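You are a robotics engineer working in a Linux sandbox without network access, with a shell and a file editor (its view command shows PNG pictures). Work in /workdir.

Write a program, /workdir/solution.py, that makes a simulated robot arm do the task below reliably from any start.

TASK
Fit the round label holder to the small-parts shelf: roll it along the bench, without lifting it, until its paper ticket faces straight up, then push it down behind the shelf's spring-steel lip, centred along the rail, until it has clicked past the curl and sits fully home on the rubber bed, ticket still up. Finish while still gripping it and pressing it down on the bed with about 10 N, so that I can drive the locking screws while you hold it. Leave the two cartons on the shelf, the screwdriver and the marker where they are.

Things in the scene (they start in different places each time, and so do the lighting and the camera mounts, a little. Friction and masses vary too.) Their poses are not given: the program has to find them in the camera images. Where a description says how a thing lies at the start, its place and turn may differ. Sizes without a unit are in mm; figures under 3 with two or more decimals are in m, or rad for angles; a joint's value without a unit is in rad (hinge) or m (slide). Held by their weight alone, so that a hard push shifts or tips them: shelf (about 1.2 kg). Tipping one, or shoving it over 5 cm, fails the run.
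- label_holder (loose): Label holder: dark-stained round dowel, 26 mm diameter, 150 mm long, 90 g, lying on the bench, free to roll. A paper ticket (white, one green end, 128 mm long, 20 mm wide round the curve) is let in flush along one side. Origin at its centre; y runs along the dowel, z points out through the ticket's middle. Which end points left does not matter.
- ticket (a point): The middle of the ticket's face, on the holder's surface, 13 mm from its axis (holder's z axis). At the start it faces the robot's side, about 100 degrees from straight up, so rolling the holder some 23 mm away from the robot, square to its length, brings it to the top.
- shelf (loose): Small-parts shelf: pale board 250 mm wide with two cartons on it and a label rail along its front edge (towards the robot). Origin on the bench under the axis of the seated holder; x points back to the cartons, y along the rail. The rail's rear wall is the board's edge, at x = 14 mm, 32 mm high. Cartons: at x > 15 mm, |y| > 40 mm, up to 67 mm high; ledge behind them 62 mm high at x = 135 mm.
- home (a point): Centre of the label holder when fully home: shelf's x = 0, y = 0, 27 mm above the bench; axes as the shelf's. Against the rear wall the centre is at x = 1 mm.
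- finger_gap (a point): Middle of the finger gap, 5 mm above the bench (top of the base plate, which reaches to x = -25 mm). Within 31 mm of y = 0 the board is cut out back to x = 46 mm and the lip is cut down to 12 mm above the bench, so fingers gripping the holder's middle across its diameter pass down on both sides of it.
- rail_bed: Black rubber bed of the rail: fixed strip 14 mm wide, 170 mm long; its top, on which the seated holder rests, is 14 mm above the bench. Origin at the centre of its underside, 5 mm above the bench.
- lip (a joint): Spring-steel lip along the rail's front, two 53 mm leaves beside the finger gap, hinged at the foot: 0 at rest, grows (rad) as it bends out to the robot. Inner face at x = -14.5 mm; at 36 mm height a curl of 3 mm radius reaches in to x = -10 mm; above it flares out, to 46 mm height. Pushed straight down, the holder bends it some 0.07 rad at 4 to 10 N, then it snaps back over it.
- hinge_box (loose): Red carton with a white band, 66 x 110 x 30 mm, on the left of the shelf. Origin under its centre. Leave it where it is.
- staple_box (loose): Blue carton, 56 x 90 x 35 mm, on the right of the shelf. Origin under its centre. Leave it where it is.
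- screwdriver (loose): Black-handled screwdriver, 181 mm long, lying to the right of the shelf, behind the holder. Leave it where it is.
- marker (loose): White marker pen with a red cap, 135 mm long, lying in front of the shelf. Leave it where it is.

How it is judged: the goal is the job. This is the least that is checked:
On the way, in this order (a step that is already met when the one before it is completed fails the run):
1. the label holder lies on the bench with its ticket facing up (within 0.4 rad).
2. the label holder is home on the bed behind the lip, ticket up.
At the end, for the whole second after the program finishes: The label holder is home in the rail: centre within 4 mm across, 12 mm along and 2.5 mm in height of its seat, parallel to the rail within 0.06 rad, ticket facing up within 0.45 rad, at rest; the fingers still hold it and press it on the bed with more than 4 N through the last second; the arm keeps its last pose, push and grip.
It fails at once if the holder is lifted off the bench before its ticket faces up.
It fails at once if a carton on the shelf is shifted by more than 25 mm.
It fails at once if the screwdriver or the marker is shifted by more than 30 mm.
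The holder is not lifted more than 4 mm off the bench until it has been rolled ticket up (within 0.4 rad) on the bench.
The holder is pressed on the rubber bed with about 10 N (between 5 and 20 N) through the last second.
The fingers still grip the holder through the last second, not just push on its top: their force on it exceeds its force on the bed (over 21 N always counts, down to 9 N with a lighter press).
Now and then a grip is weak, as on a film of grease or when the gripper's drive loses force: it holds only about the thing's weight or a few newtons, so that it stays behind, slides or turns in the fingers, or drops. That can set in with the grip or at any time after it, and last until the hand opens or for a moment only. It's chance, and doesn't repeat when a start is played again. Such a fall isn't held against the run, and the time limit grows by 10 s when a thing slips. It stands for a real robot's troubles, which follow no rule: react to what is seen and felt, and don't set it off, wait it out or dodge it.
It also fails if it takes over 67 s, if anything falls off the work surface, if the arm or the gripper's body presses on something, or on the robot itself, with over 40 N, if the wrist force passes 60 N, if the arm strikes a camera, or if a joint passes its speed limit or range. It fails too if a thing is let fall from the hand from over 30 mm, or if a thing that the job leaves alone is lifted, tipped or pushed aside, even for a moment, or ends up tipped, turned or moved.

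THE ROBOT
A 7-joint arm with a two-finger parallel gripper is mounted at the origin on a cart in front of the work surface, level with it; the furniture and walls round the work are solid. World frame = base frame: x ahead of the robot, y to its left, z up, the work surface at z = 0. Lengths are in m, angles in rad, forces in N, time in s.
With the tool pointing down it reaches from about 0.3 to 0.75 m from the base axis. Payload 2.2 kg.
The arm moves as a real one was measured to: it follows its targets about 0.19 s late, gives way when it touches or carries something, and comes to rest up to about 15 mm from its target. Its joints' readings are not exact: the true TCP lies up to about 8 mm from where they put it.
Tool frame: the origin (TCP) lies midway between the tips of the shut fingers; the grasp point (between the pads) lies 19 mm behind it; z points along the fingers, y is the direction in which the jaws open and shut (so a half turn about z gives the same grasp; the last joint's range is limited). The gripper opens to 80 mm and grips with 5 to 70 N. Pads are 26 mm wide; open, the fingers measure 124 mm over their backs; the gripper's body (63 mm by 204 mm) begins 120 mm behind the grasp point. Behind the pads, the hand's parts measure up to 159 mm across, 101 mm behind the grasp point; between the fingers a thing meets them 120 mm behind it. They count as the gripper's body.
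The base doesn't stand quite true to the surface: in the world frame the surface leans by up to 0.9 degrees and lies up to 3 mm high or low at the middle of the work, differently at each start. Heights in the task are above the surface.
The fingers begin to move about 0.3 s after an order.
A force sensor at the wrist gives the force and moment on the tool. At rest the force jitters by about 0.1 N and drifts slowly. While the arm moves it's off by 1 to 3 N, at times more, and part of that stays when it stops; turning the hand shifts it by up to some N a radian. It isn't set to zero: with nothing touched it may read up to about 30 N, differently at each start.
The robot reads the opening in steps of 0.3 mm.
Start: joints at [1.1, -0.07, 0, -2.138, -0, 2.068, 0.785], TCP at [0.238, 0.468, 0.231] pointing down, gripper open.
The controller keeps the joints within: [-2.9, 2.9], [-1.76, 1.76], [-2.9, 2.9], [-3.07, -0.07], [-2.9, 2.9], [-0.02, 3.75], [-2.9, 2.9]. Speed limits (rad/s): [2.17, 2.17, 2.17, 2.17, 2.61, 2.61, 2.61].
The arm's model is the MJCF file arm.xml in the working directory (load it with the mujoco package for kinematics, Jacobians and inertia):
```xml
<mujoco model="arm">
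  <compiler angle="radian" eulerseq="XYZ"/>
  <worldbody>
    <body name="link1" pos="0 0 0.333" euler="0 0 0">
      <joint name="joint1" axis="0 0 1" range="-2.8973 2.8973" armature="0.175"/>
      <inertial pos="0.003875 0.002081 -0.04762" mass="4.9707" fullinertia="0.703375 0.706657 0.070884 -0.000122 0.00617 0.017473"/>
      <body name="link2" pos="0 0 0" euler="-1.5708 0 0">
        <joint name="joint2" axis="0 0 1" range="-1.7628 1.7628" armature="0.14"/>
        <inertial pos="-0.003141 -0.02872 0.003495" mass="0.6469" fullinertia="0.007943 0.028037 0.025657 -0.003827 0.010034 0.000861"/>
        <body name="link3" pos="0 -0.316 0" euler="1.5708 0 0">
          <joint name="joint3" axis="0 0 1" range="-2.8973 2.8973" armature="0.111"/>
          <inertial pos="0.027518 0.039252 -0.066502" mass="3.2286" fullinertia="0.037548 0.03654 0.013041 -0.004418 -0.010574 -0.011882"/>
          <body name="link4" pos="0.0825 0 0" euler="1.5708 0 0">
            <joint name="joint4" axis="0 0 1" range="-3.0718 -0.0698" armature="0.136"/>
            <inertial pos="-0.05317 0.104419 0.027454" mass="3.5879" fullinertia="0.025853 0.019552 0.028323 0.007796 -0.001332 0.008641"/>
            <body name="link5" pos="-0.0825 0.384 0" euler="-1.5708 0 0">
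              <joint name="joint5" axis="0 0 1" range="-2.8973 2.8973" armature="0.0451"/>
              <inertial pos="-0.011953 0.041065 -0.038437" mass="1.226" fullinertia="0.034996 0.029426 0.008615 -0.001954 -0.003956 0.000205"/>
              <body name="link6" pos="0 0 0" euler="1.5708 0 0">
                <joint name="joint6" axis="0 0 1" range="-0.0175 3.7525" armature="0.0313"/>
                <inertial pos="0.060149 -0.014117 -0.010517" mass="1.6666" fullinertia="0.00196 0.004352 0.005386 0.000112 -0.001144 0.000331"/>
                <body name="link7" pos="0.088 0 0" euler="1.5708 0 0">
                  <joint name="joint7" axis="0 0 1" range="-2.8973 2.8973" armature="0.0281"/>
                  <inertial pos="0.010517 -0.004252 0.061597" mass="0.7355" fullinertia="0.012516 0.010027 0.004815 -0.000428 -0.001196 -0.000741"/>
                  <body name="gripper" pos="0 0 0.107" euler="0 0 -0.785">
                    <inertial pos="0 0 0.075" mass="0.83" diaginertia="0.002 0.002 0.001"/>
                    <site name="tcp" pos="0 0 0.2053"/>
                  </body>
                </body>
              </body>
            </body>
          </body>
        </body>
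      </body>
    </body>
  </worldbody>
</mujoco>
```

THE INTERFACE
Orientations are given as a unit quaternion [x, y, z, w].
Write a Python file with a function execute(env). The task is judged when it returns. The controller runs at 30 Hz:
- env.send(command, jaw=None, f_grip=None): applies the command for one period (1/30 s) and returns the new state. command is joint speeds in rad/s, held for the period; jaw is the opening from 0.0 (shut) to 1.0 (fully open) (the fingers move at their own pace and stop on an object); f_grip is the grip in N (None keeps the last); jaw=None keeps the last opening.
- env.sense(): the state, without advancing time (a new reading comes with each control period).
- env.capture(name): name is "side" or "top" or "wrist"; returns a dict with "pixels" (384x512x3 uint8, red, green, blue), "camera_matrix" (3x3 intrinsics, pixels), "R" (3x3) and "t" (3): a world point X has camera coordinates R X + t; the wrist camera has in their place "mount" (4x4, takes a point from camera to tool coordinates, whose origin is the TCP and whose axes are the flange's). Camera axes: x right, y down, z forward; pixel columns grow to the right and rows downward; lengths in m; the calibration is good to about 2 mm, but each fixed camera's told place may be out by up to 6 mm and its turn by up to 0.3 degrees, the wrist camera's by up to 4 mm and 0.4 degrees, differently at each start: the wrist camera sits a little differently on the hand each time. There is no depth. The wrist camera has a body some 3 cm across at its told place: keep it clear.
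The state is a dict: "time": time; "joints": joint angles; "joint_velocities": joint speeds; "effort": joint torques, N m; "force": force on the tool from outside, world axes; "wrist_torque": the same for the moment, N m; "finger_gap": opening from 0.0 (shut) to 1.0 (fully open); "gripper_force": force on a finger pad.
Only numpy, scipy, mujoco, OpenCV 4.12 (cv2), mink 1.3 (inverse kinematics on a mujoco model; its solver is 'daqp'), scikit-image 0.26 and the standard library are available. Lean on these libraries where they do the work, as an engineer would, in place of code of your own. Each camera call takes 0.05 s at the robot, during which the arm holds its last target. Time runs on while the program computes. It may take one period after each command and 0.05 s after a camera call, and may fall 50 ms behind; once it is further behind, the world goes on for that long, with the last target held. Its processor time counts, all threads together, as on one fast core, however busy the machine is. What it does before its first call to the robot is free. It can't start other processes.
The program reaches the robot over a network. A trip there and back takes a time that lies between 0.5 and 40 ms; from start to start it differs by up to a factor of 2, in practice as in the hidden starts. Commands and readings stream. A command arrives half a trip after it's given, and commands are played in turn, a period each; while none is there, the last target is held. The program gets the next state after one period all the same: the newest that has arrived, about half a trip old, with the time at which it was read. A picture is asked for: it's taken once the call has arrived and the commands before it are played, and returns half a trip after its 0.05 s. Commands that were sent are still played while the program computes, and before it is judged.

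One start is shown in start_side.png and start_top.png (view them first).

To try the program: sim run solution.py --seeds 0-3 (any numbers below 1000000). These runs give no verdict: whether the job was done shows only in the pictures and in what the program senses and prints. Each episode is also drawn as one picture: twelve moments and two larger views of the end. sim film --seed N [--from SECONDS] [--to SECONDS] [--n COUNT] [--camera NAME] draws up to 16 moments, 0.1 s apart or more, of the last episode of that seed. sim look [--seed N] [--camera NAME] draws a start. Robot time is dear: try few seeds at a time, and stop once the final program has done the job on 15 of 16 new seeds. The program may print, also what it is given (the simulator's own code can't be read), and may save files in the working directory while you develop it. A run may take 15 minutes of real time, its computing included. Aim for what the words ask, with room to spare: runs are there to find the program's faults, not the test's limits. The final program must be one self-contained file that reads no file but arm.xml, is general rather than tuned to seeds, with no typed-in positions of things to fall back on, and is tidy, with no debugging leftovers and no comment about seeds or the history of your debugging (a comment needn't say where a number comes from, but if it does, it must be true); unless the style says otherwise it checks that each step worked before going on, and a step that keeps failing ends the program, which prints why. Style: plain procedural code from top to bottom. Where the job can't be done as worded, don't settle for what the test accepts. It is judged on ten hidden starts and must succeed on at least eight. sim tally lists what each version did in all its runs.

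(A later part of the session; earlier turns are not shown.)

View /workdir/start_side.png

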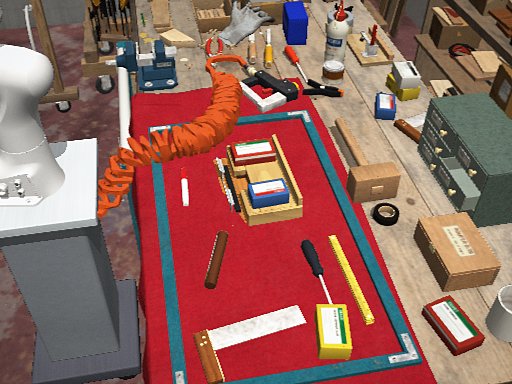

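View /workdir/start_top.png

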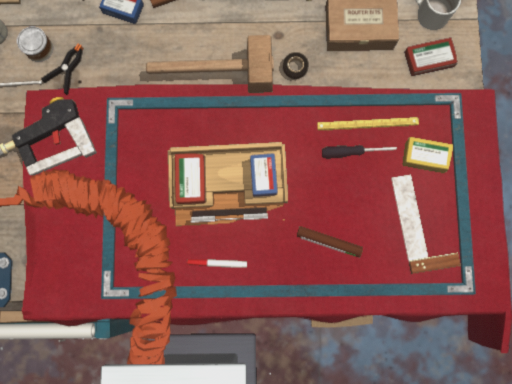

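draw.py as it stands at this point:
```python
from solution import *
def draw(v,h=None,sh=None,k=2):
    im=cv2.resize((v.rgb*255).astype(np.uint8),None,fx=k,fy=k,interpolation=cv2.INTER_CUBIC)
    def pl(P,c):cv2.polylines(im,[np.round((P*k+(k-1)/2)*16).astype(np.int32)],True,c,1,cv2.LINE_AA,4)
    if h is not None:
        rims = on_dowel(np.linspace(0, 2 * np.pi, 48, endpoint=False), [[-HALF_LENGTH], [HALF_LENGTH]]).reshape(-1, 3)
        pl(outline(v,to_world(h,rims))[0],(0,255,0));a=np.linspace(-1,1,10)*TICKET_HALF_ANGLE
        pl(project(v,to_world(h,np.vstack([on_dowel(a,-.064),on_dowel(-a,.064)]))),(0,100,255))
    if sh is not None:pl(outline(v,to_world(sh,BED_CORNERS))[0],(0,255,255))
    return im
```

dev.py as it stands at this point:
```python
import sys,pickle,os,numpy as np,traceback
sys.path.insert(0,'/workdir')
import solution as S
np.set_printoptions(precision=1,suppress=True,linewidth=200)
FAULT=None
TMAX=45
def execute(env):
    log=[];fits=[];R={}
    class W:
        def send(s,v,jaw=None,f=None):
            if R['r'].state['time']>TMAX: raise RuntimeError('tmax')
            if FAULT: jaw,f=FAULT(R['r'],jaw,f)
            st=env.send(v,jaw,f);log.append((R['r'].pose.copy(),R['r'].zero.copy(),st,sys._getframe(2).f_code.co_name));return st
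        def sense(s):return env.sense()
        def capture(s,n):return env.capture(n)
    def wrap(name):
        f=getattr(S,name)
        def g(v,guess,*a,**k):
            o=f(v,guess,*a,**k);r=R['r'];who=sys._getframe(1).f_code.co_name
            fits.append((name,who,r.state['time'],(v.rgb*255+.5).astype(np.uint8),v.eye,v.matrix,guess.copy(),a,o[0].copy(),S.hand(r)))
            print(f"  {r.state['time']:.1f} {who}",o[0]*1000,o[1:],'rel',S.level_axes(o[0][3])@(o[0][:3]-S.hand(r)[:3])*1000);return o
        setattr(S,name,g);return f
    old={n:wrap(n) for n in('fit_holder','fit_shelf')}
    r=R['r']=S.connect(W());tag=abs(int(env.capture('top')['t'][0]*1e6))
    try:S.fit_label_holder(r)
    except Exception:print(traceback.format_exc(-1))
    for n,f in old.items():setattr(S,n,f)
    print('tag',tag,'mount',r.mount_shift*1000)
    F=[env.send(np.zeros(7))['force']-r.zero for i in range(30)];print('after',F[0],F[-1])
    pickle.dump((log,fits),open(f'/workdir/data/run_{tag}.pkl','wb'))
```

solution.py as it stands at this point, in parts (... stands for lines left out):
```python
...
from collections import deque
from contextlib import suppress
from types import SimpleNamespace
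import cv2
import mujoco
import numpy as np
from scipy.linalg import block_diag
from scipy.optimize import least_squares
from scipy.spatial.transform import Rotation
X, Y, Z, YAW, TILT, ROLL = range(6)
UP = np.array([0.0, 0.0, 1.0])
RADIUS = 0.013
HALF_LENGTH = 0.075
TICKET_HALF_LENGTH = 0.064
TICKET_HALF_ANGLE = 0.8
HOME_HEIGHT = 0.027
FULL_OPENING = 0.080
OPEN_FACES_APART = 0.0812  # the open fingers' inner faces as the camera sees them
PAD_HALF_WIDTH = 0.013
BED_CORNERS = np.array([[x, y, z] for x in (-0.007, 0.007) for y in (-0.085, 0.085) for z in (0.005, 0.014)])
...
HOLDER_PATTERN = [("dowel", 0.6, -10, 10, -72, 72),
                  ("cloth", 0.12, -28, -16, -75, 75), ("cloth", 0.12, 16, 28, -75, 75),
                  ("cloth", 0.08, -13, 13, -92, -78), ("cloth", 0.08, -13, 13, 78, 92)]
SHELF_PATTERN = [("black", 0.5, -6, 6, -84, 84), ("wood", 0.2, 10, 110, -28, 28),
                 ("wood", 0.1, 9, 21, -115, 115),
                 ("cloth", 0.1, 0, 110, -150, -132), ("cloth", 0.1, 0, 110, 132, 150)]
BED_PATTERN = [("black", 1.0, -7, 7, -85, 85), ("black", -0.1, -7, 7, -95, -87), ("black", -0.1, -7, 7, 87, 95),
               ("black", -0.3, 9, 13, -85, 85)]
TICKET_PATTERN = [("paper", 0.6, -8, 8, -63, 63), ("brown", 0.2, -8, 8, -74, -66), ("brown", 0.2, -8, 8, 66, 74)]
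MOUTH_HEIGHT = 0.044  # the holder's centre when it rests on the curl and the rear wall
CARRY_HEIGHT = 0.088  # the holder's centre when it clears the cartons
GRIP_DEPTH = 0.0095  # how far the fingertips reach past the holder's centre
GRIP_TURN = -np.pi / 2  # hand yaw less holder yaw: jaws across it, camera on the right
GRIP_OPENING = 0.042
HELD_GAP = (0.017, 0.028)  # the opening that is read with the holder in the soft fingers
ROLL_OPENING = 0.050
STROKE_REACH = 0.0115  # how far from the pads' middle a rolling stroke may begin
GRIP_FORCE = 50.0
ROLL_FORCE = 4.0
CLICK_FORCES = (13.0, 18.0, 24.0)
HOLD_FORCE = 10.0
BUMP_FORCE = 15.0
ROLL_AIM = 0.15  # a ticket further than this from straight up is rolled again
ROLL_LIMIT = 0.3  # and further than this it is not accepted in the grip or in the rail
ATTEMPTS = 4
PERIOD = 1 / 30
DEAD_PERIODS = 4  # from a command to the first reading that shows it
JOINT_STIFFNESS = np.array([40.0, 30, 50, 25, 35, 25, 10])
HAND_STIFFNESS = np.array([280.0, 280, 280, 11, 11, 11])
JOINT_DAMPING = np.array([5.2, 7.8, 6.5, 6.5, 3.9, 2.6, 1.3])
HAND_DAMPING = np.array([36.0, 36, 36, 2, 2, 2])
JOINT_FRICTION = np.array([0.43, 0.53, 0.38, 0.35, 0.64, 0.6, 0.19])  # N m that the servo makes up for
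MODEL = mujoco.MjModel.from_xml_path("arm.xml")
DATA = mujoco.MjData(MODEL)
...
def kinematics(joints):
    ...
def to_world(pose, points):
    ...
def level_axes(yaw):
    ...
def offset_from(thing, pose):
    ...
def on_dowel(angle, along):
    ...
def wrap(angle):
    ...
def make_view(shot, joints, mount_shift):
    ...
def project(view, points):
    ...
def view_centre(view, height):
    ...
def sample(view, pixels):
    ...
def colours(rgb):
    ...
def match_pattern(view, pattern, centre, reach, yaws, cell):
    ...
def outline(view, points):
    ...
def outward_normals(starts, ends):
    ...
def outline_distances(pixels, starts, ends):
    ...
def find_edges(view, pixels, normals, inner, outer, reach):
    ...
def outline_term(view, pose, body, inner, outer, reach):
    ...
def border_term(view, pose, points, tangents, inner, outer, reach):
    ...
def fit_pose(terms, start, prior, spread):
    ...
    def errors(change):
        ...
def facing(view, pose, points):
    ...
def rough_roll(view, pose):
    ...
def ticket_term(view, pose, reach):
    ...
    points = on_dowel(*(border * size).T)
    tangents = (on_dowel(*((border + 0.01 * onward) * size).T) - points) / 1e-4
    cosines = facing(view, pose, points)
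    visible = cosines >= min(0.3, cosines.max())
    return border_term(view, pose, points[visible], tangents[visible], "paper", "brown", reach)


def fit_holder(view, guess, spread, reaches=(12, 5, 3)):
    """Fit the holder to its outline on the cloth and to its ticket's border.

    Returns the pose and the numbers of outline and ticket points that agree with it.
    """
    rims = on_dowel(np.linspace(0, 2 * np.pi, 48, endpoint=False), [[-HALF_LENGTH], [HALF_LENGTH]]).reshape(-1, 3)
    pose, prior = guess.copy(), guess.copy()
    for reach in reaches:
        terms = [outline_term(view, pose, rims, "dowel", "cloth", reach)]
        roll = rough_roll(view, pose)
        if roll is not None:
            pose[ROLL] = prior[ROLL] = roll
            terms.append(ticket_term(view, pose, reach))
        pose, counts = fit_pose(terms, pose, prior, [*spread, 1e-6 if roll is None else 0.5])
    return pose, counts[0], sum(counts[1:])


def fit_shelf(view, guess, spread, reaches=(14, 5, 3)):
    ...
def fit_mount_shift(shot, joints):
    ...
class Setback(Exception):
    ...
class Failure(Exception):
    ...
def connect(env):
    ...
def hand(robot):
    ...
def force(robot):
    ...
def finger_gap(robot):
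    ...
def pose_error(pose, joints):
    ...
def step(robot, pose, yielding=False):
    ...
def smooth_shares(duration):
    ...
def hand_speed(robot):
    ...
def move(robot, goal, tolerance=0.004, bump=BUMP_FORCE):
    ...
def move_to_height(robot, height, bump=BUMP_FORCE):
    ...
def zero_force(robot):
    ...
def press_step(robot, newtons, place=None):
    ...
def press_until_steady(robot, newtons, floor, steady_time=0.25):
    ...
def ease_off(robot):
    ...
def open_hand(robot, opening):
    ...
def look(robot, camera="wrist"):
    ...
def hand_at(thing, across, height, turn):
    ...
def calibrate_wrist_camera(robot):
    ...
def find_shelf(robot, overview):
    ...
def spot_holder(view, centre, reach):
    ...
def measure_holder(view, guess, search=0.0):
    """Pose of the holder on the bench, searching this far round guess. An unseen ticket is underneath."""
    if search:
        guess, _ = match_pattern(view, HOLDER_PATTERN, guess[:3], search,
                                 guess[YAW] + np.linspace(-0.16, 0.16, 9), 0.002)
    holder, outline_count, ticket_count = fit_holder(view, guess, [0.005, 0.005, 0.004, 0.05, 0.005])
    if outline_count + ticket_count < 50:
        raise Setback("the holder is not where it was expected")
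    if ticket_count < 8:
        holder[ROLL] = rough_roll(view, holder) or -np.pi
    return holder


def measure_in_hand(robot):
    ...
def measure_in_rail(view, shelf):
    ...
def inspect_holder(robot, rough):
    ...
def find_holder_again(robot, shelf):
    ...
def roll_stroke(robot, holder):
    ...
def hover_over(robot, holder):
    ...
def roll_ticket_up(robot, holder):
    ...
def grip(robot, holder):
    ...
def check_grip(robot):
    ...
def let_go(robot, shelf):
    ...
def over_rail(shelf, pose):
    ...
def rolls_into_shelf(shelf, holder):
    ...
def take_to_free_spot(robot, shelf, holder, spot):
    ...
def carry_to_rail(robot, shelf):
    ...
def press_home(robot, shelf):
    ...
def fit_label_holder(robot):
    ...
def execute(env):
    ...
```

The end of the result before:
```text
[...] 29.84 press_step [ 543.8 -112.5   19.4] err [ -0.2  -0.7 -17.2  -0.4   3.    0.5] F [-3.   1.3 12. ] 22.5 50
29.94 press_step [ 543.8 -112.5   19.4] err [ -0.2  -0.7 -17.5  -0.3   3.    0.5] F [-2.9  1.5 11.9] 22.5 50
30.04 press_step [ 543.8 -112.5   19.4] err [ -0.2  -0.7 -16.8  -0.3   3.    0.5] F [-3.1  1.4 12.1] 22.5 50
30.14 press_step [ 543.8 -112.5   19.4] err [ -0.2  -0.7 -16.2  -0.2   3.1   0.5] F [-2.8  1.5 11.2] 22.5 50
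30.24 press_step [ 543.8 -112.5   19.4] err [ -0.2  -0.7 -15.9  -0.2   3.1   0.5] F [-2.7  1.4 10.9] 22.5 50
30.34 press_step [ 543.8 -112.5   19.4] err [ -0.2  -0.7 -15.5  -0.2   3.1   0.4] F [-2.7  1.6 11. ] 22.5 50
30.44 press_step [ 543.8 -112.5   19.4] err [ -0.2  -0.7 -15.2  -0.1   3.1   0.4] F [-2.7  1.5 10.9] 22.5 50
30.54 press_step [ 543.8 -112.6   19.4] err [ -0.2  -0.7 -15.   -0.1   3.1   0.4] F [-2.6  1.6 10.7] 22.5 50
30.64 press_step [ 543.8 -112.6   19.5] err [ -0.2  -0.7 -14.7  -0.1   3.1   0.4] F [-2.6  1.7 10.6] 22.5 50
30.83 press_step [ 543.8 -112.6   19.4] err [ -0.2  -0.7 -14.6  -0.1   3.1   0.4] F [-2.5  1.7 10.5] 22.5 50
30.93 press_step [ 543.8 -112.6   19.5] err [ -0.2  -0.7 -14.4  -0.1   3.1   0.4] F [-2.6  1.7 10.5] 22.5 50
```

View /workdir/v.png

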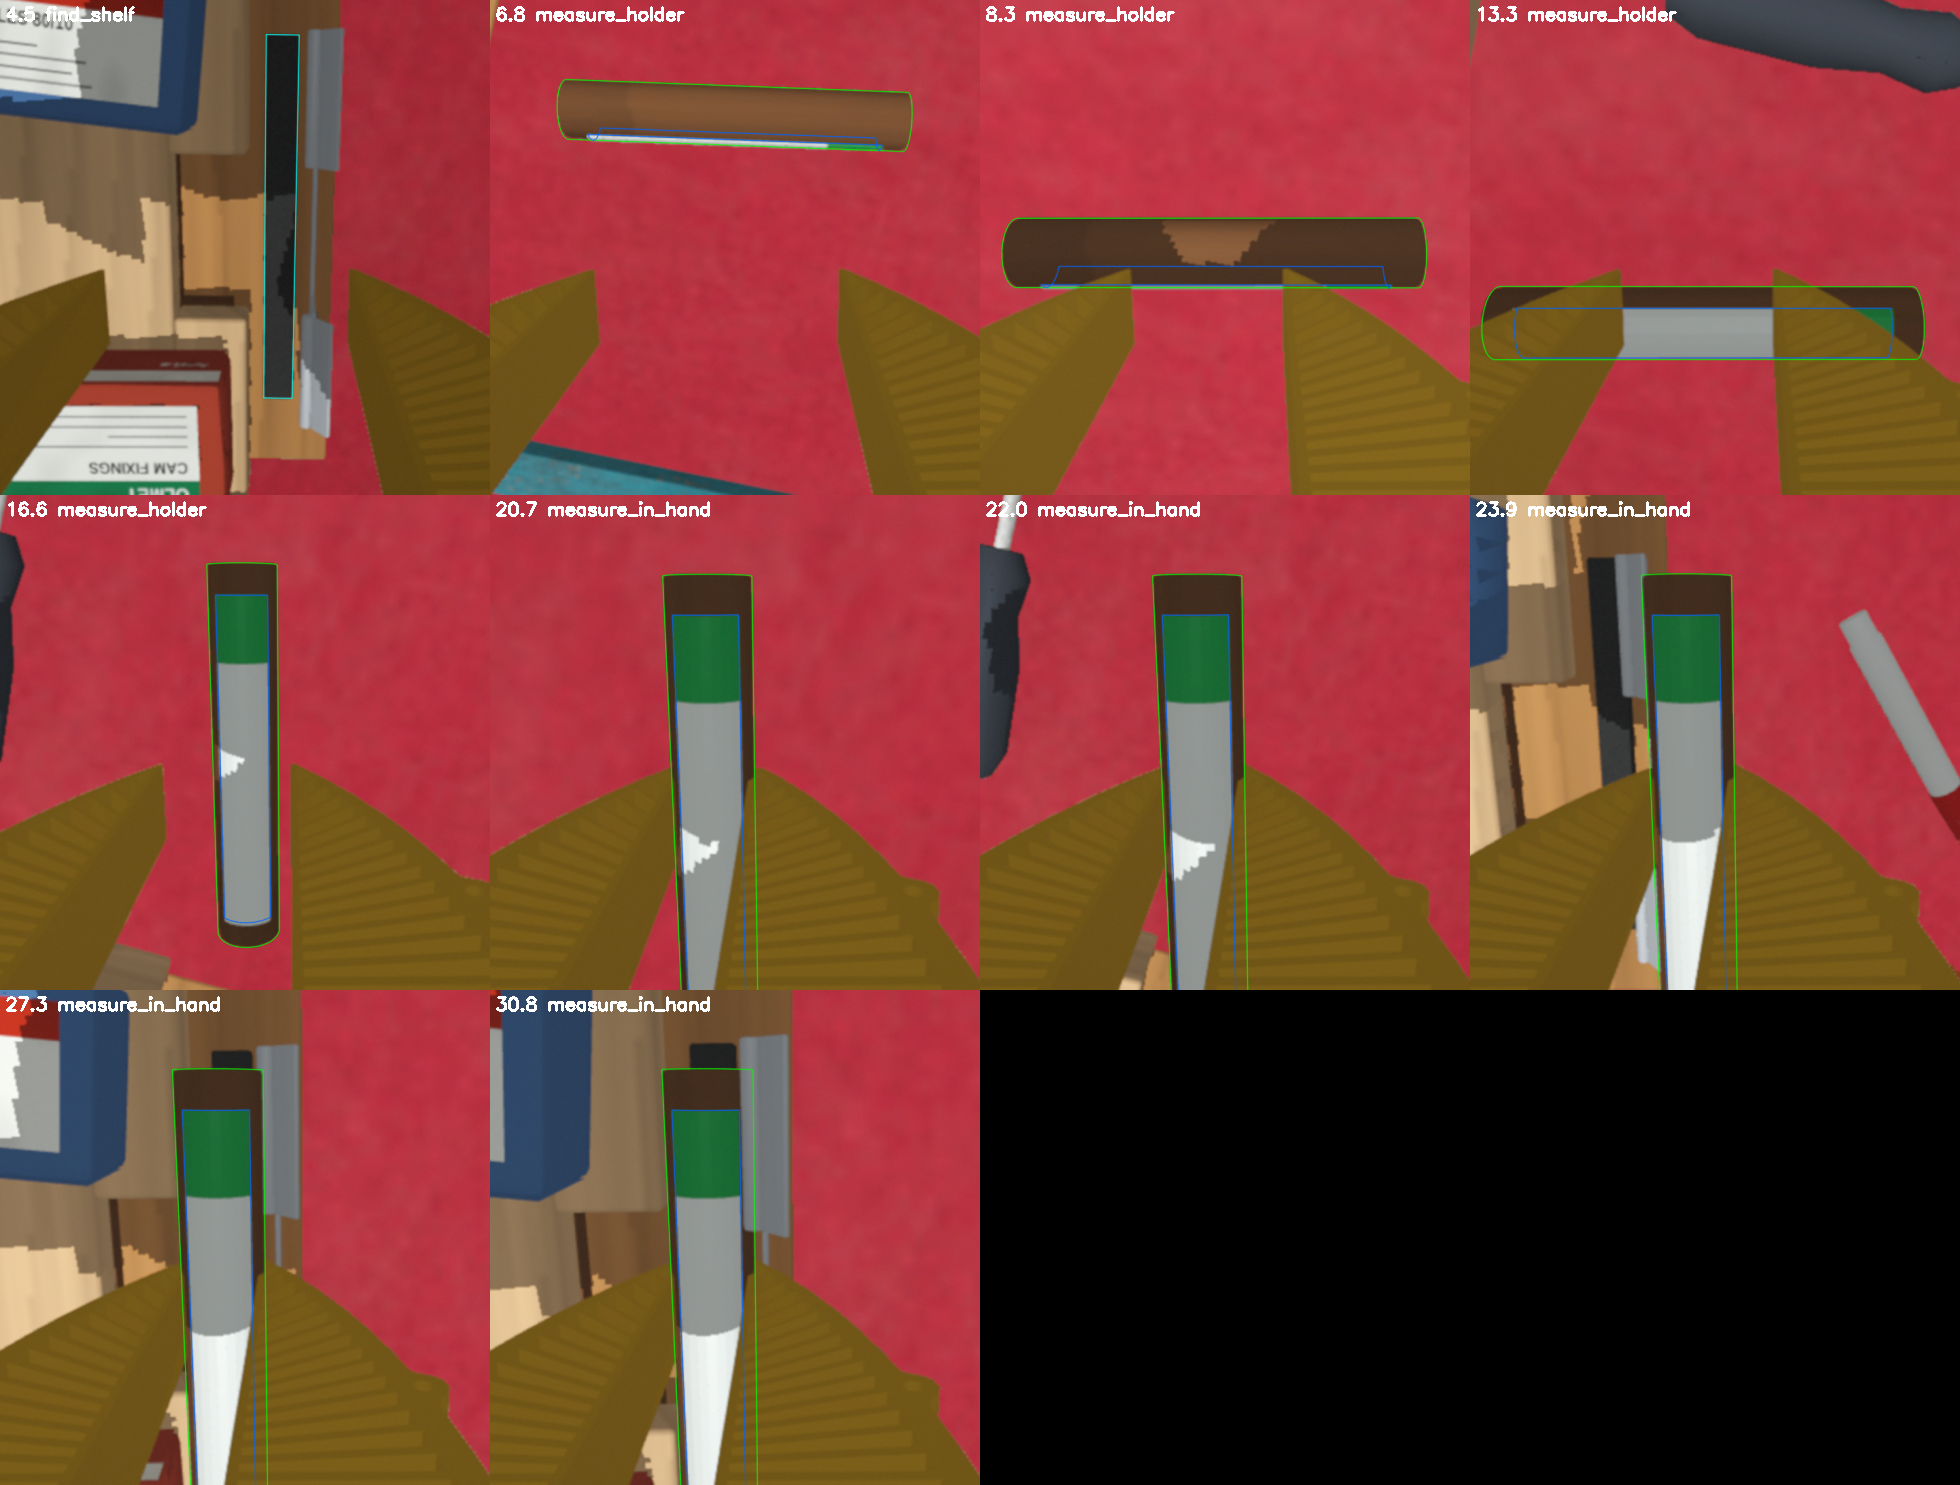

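```bash
cd /workdir; sed -i 's/TMAX=45/TMAX=50/' dev.py; sim run dev.py --seeds 1,11,15,24
```

```text
seed 1: ran (32.08 s, 0.41 s of it while the program computed)
  peaks (forces smoothed over 0.04 s; joint_speed as a share of its limit): {'wrist_N': 12.08, 'joint_speed': 0.69}
  printed:
      4.6 find_shelf [ 546.1 -144.2   -0.6  -31.6   -0.     0. ] (179,) rel [ -6.6 -17.3 -92.9]
      6.7 measure_holder [  442.5  -283.9    13.1  -338.6    -1.1 -1672.6] (192, 53) rel [ 75.8 -10.5 -79.9]
      8.2 measure_holder [  442.9  -283.5    14.8  -333.2   -39.6 -1636.8] (178, 35) rel [ 11.9   0.8 -25.3]
      13.1 measure_holder [ 463.5 -292.1   12.2 -348.9   24.9   55.2] (116, 48) rel [-11.   -1.3 -13.6]
      16.5 measure_holder [ 464.  -292.2   11.8 -330.    15.1  104.9] (145, 112) rel [ -0.2  -3.7 -38.1]
    on the bench: ticket +0.10 rad from straight up
      20.6 measure_in_hand [ 464.8 -291.3   12.  -329.1  -14.   110.3] (102, 84) rel [-0.   1.2  9.4]
      21.9 measure_in_hand [ 465.1 -291.1   85.3 -325.1    5.4   93.9] (102, 83) rel [ 0.   1.6 10.5]
      23.6 measure_in_hand [ 501.9 -142.4   89.2  -35.6   -8.2   71.9] (62, 81) rel [-0.   1.3 11.8]
      26.3 measure_in_hand [ 546.3 -144.4   52.2  -34.5   -5.5   61.4] (0, 82) rel [ 0.   1.4 11.6]
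      29.5 measure_in_hand [ 545.8 -143.3   27.   -31.6   -3.7   62.8] (0, 82) rel [ 0.   1.4 11.7]
    home: -0.3 mm across, +0.9 mm along, +0.6 mm up, skew +0.000 rad, ticket +0.06 rad; pressing with 10.6 N, gripping with 50 N
    tag 170663 mount [2.7 3.7 0.2]
    after [-3.   2.3 10.6] [-2.9  2.3 10.6]
seed 11: ran (32.8 s, 0.26 s of it while the program computed)
  peaks (forces smoothed over 0.04 s; joint_speed as a share of its limit): {'wrist_N': 12.75, 'joint_speed': 0.74}
  printed:
      4.5 find_shelf [479.  -52.9  -3.5 -78.2   0.   -0. ] (183,) rel [ -1.5  -2.6 -95.5]
      7.4 measure_holder [  398.   -388.9     9.    408.4     0.  -1699.6] (176, 52) rel [ 73.   -3.5 -85.2]
      8.8 measure_holder [  398.9  -389.1    11.9   409.1   -27.  -1627.7] (194, 34) rel [ 11.6  -2.1 -23.7]
      13.6 measure_holder [ 421.6 -383.3   11.1  403.4   -4.8   -3.6] (140, 32) rel [-10.6  -1.5 -12.1]
      16.9 measure_holder [ 420.4 -383.3   10.9  410.6    7.8    3.3] (212, 110) rel [ -4.1  -1.1 -37.8]
    on the bench: ticket +0.00 rad from straight up
      21.1 measure_in_hand [ 420.8 -382.7   10.6  411.6    2.6    4.1] (146, 83) rel [0.  0.8 8.9]
      22.3 measure_in_hand [ 420.3 -383.1   81.   415.1    2.2   10.1] (146, 84) rel [0.1 0.8 9. ]
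      24.5 measure_in_hand [435.2 -50.2  85.2 -80.1   5.3 -26.6] (68, 83) rel [ 0.1  0.7 10.7]
      26.6 measure_in_hand [479.5 -52.8  49.2 -78.8   1.4 -22.8] (0, 83) rel [ 0.   0.7 10.5]
      30.2 measure_in_hand [479.4 -53.   24.4 -76.3   0.5 -21.7] (0, 75) rel [ 0.   0.7 10.6]
    home: +0.4 mm across, +0.0 mm along, +0.9 mm up, skew +0.002 rad, ticket -0.02 rad; pressing with 10.2 N, gripping with 50 N
    tag 178051 mount [ 4.  -0.3 -2.7]
    after [-1.7  0.4 10. ] [-1.5  0.4 10.1]
seed 15: ran (31.42 s, 0.25 s of it while the program computed)
  peaks (forces smoothed over 0.04 s; joint_speed as a share of its limit): {'wrist_N': 12.57, 'joint_speed': 0.74}
  printed:
      4.5 find_shelf [530.1 -52.5  -0.2 -75.6  -0.   -0. ] (109,) rel [ -3.6  -7.5 -92.6]
      7.5 measure_holder [  422.7  -211.3     8.4   772.3     0.2 -1673.6] (184, 52) rel [ 65.9  -5.7 -84.7]
      8.8 measure_holder [  424.5  -210.     10.7   778.9   -21.6 -1641.3] (188, 33) rel [ 10.9  -1.5 -24.3]
      13.7 measure_holder [ 443.4 -196.9   10.3  771.3    8.9  -37.5] (147, 26) rel [-10.6  -1.5 -12.2]
      16.8 measure_holder [ 443.5 -196.9    9.7  776.5   24.8  -31. ] (206, 111) rel [ -0.6  -1.  -38. ]
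    on the bench: ticket -0.03 rad from straight up
      20.3 measure_in_hand [ 443.4 -197.     9.4  778.3   23.7  -16.3] (152, 84) rel [ 0.1 -0.3  8.7]
      21.6 measure_in_hand [ 445.  -197.9   84.8  781.5   22.2  -14. ] (147, 84) rel [ 0.1 -0.3  8.7]
      23.4 measure_in_hand [485.3 -49.   88.  -75.3  18.9 -45.2] (66, 83) rel [ 0.1 -0.4 10.1]
      25.5 measure_in_hand [530.7 -52.9  52.3 -78.2   2.5 -33.1] (0, 84) rel [ 0.  -0.6  9.9]
      28.9 measure_in_hand [530.  -52.8  26.5 -77.2  -0.5 -34. ] (0, 71) rel [ 0.  -0.6  9.9]
    home: -0.1 mm across, -0.4 mm along, -0.3 mm up, skew -0.002 rad, ticket -0.03 rad; pressing with 10.6 N, gripping with 50 N
    tag 164221 mount [0.6 4.7 1.9]
    after [-2.8  0.3 10.6] [-2.8  0.2 10.4]
seed 24: ran (31.17 s, 0.23 s of it while the program computed)
  peaks (forces smoothed over 0.04 s; joint_speed as a share of its limit): {'wrist_N': 13.61, 'joint_speed': 0.75}
  printed:
      4.3 find_shelf [ 471.4 -156.4    0.4  115.4    0.    -0. ] (191,) rel [ -8.8 -12.2 -92. ]
      6.3 measure_holder [  412.3  -318.2     9.5    54.9     0.3 -1702.4] (180, 51) rel [ 68.4 -16.4 -84. ]
      7.7 measure_holder [  413.3  -317.4    11.7    61.2    -5.8 -1659.8] (200, 36) rel [ 13.2   0.  -25.3]
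      12.4 measure_holder [ 436.5 -320.4   10.3   57.2   18.6   -2.7] (129, 32) rel [-10.9  -2.3 -13.6]
      15.8 measure_holder [ 436.  -320.3   10.9   60.    21.9  -25.1] (200, 110) rel [ -2.4  -2.5 -37. ]
    on the bench: ticket -0.03 rad from straight up
      19.5 measure_in_hand [ 436.4 -319.2   10.6   62.9   20.4   -6.2] (151, 82) rel [0.2 1.2 8.8]
      20.8 measure_in_hand [ 437.4 -319.7   85.5   67.    33.2  -14.3] (122, 77) rel [0.1 1.4 9.7]
      22.9 measure_in_hand [ 427.8 -160.7   88.4  117.2   20.1  -19.2] (82, 81) rel [0.2 1.2 9.7]
      24.9 measure_in_hand [ 471.8 -156.5   54.1  112.     2.9  -43.6] (17, 81) rel [ 0.2  1.  10.3]
      28.6 measure_in_hand [ 471.5 -155.6   28.6  116.7   11.3  -44.1] (14, 68) rel [ 0.2  1.2 10.9]
    home: +0.2 mm across, +0.8 mm along, +1.2 mm up, skew +0.001 rad, ticket -0.04 rad; pressing with 10.2 N, gripping with 50 N
    tag 158794 mount [-2.1  4.1 -1.4]
    after [-1.8  3.6 10.2] [-1.7  3.8 10.3]
seed 1 drawn, picture: /workdir/pics/film_12_1.png
seed 11 drawn, picture: /workdir/pics/film_12_11.png
seed 15 drawn, picture: /workdir/pics/film_12_15.png
seed 24 drawn, picture: /workdir/pics/film_12_24.png
4 run
```

```bash
cd /workdir; cat > show2.py <<'E'
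import sys,pickle
from draw import *
ims=[]
for tag in sys.argv[1:]:
  log,fits=pickle.load(open(f'data/run_{tag}.pkl','rb'))
  for name,who,t,rgb,eye,M,g,a,p,h in [fits[i] for i in(0,3,-3,-1)]:
    v=SimpleNamespace(rgb=rgb.astype(np.float32)/255,eye=eye,matrix=M)
    im=draw(v,**{'h' if name=='fit_holder' else 'sh':p})[40:,80:800];im=cv2.resize(im,None,fx=.68,fy=.68,interpolation=cv2.INTER_AREA);cv2.putText(im,f'{tag} {t:.1f} {who}',(5,20),0,.6,(255,255,255),2);ims.append(im)
cv2.imwrite('v.png',np.vstack([np.hstack(ims[i:i+4]) for i in range(0,len(ims),4)])[...,::-1])
E
python show2.py 170663 178051 164221 158794
```

View /workdir/v.png

View /workdir/pics/film_12_11.png

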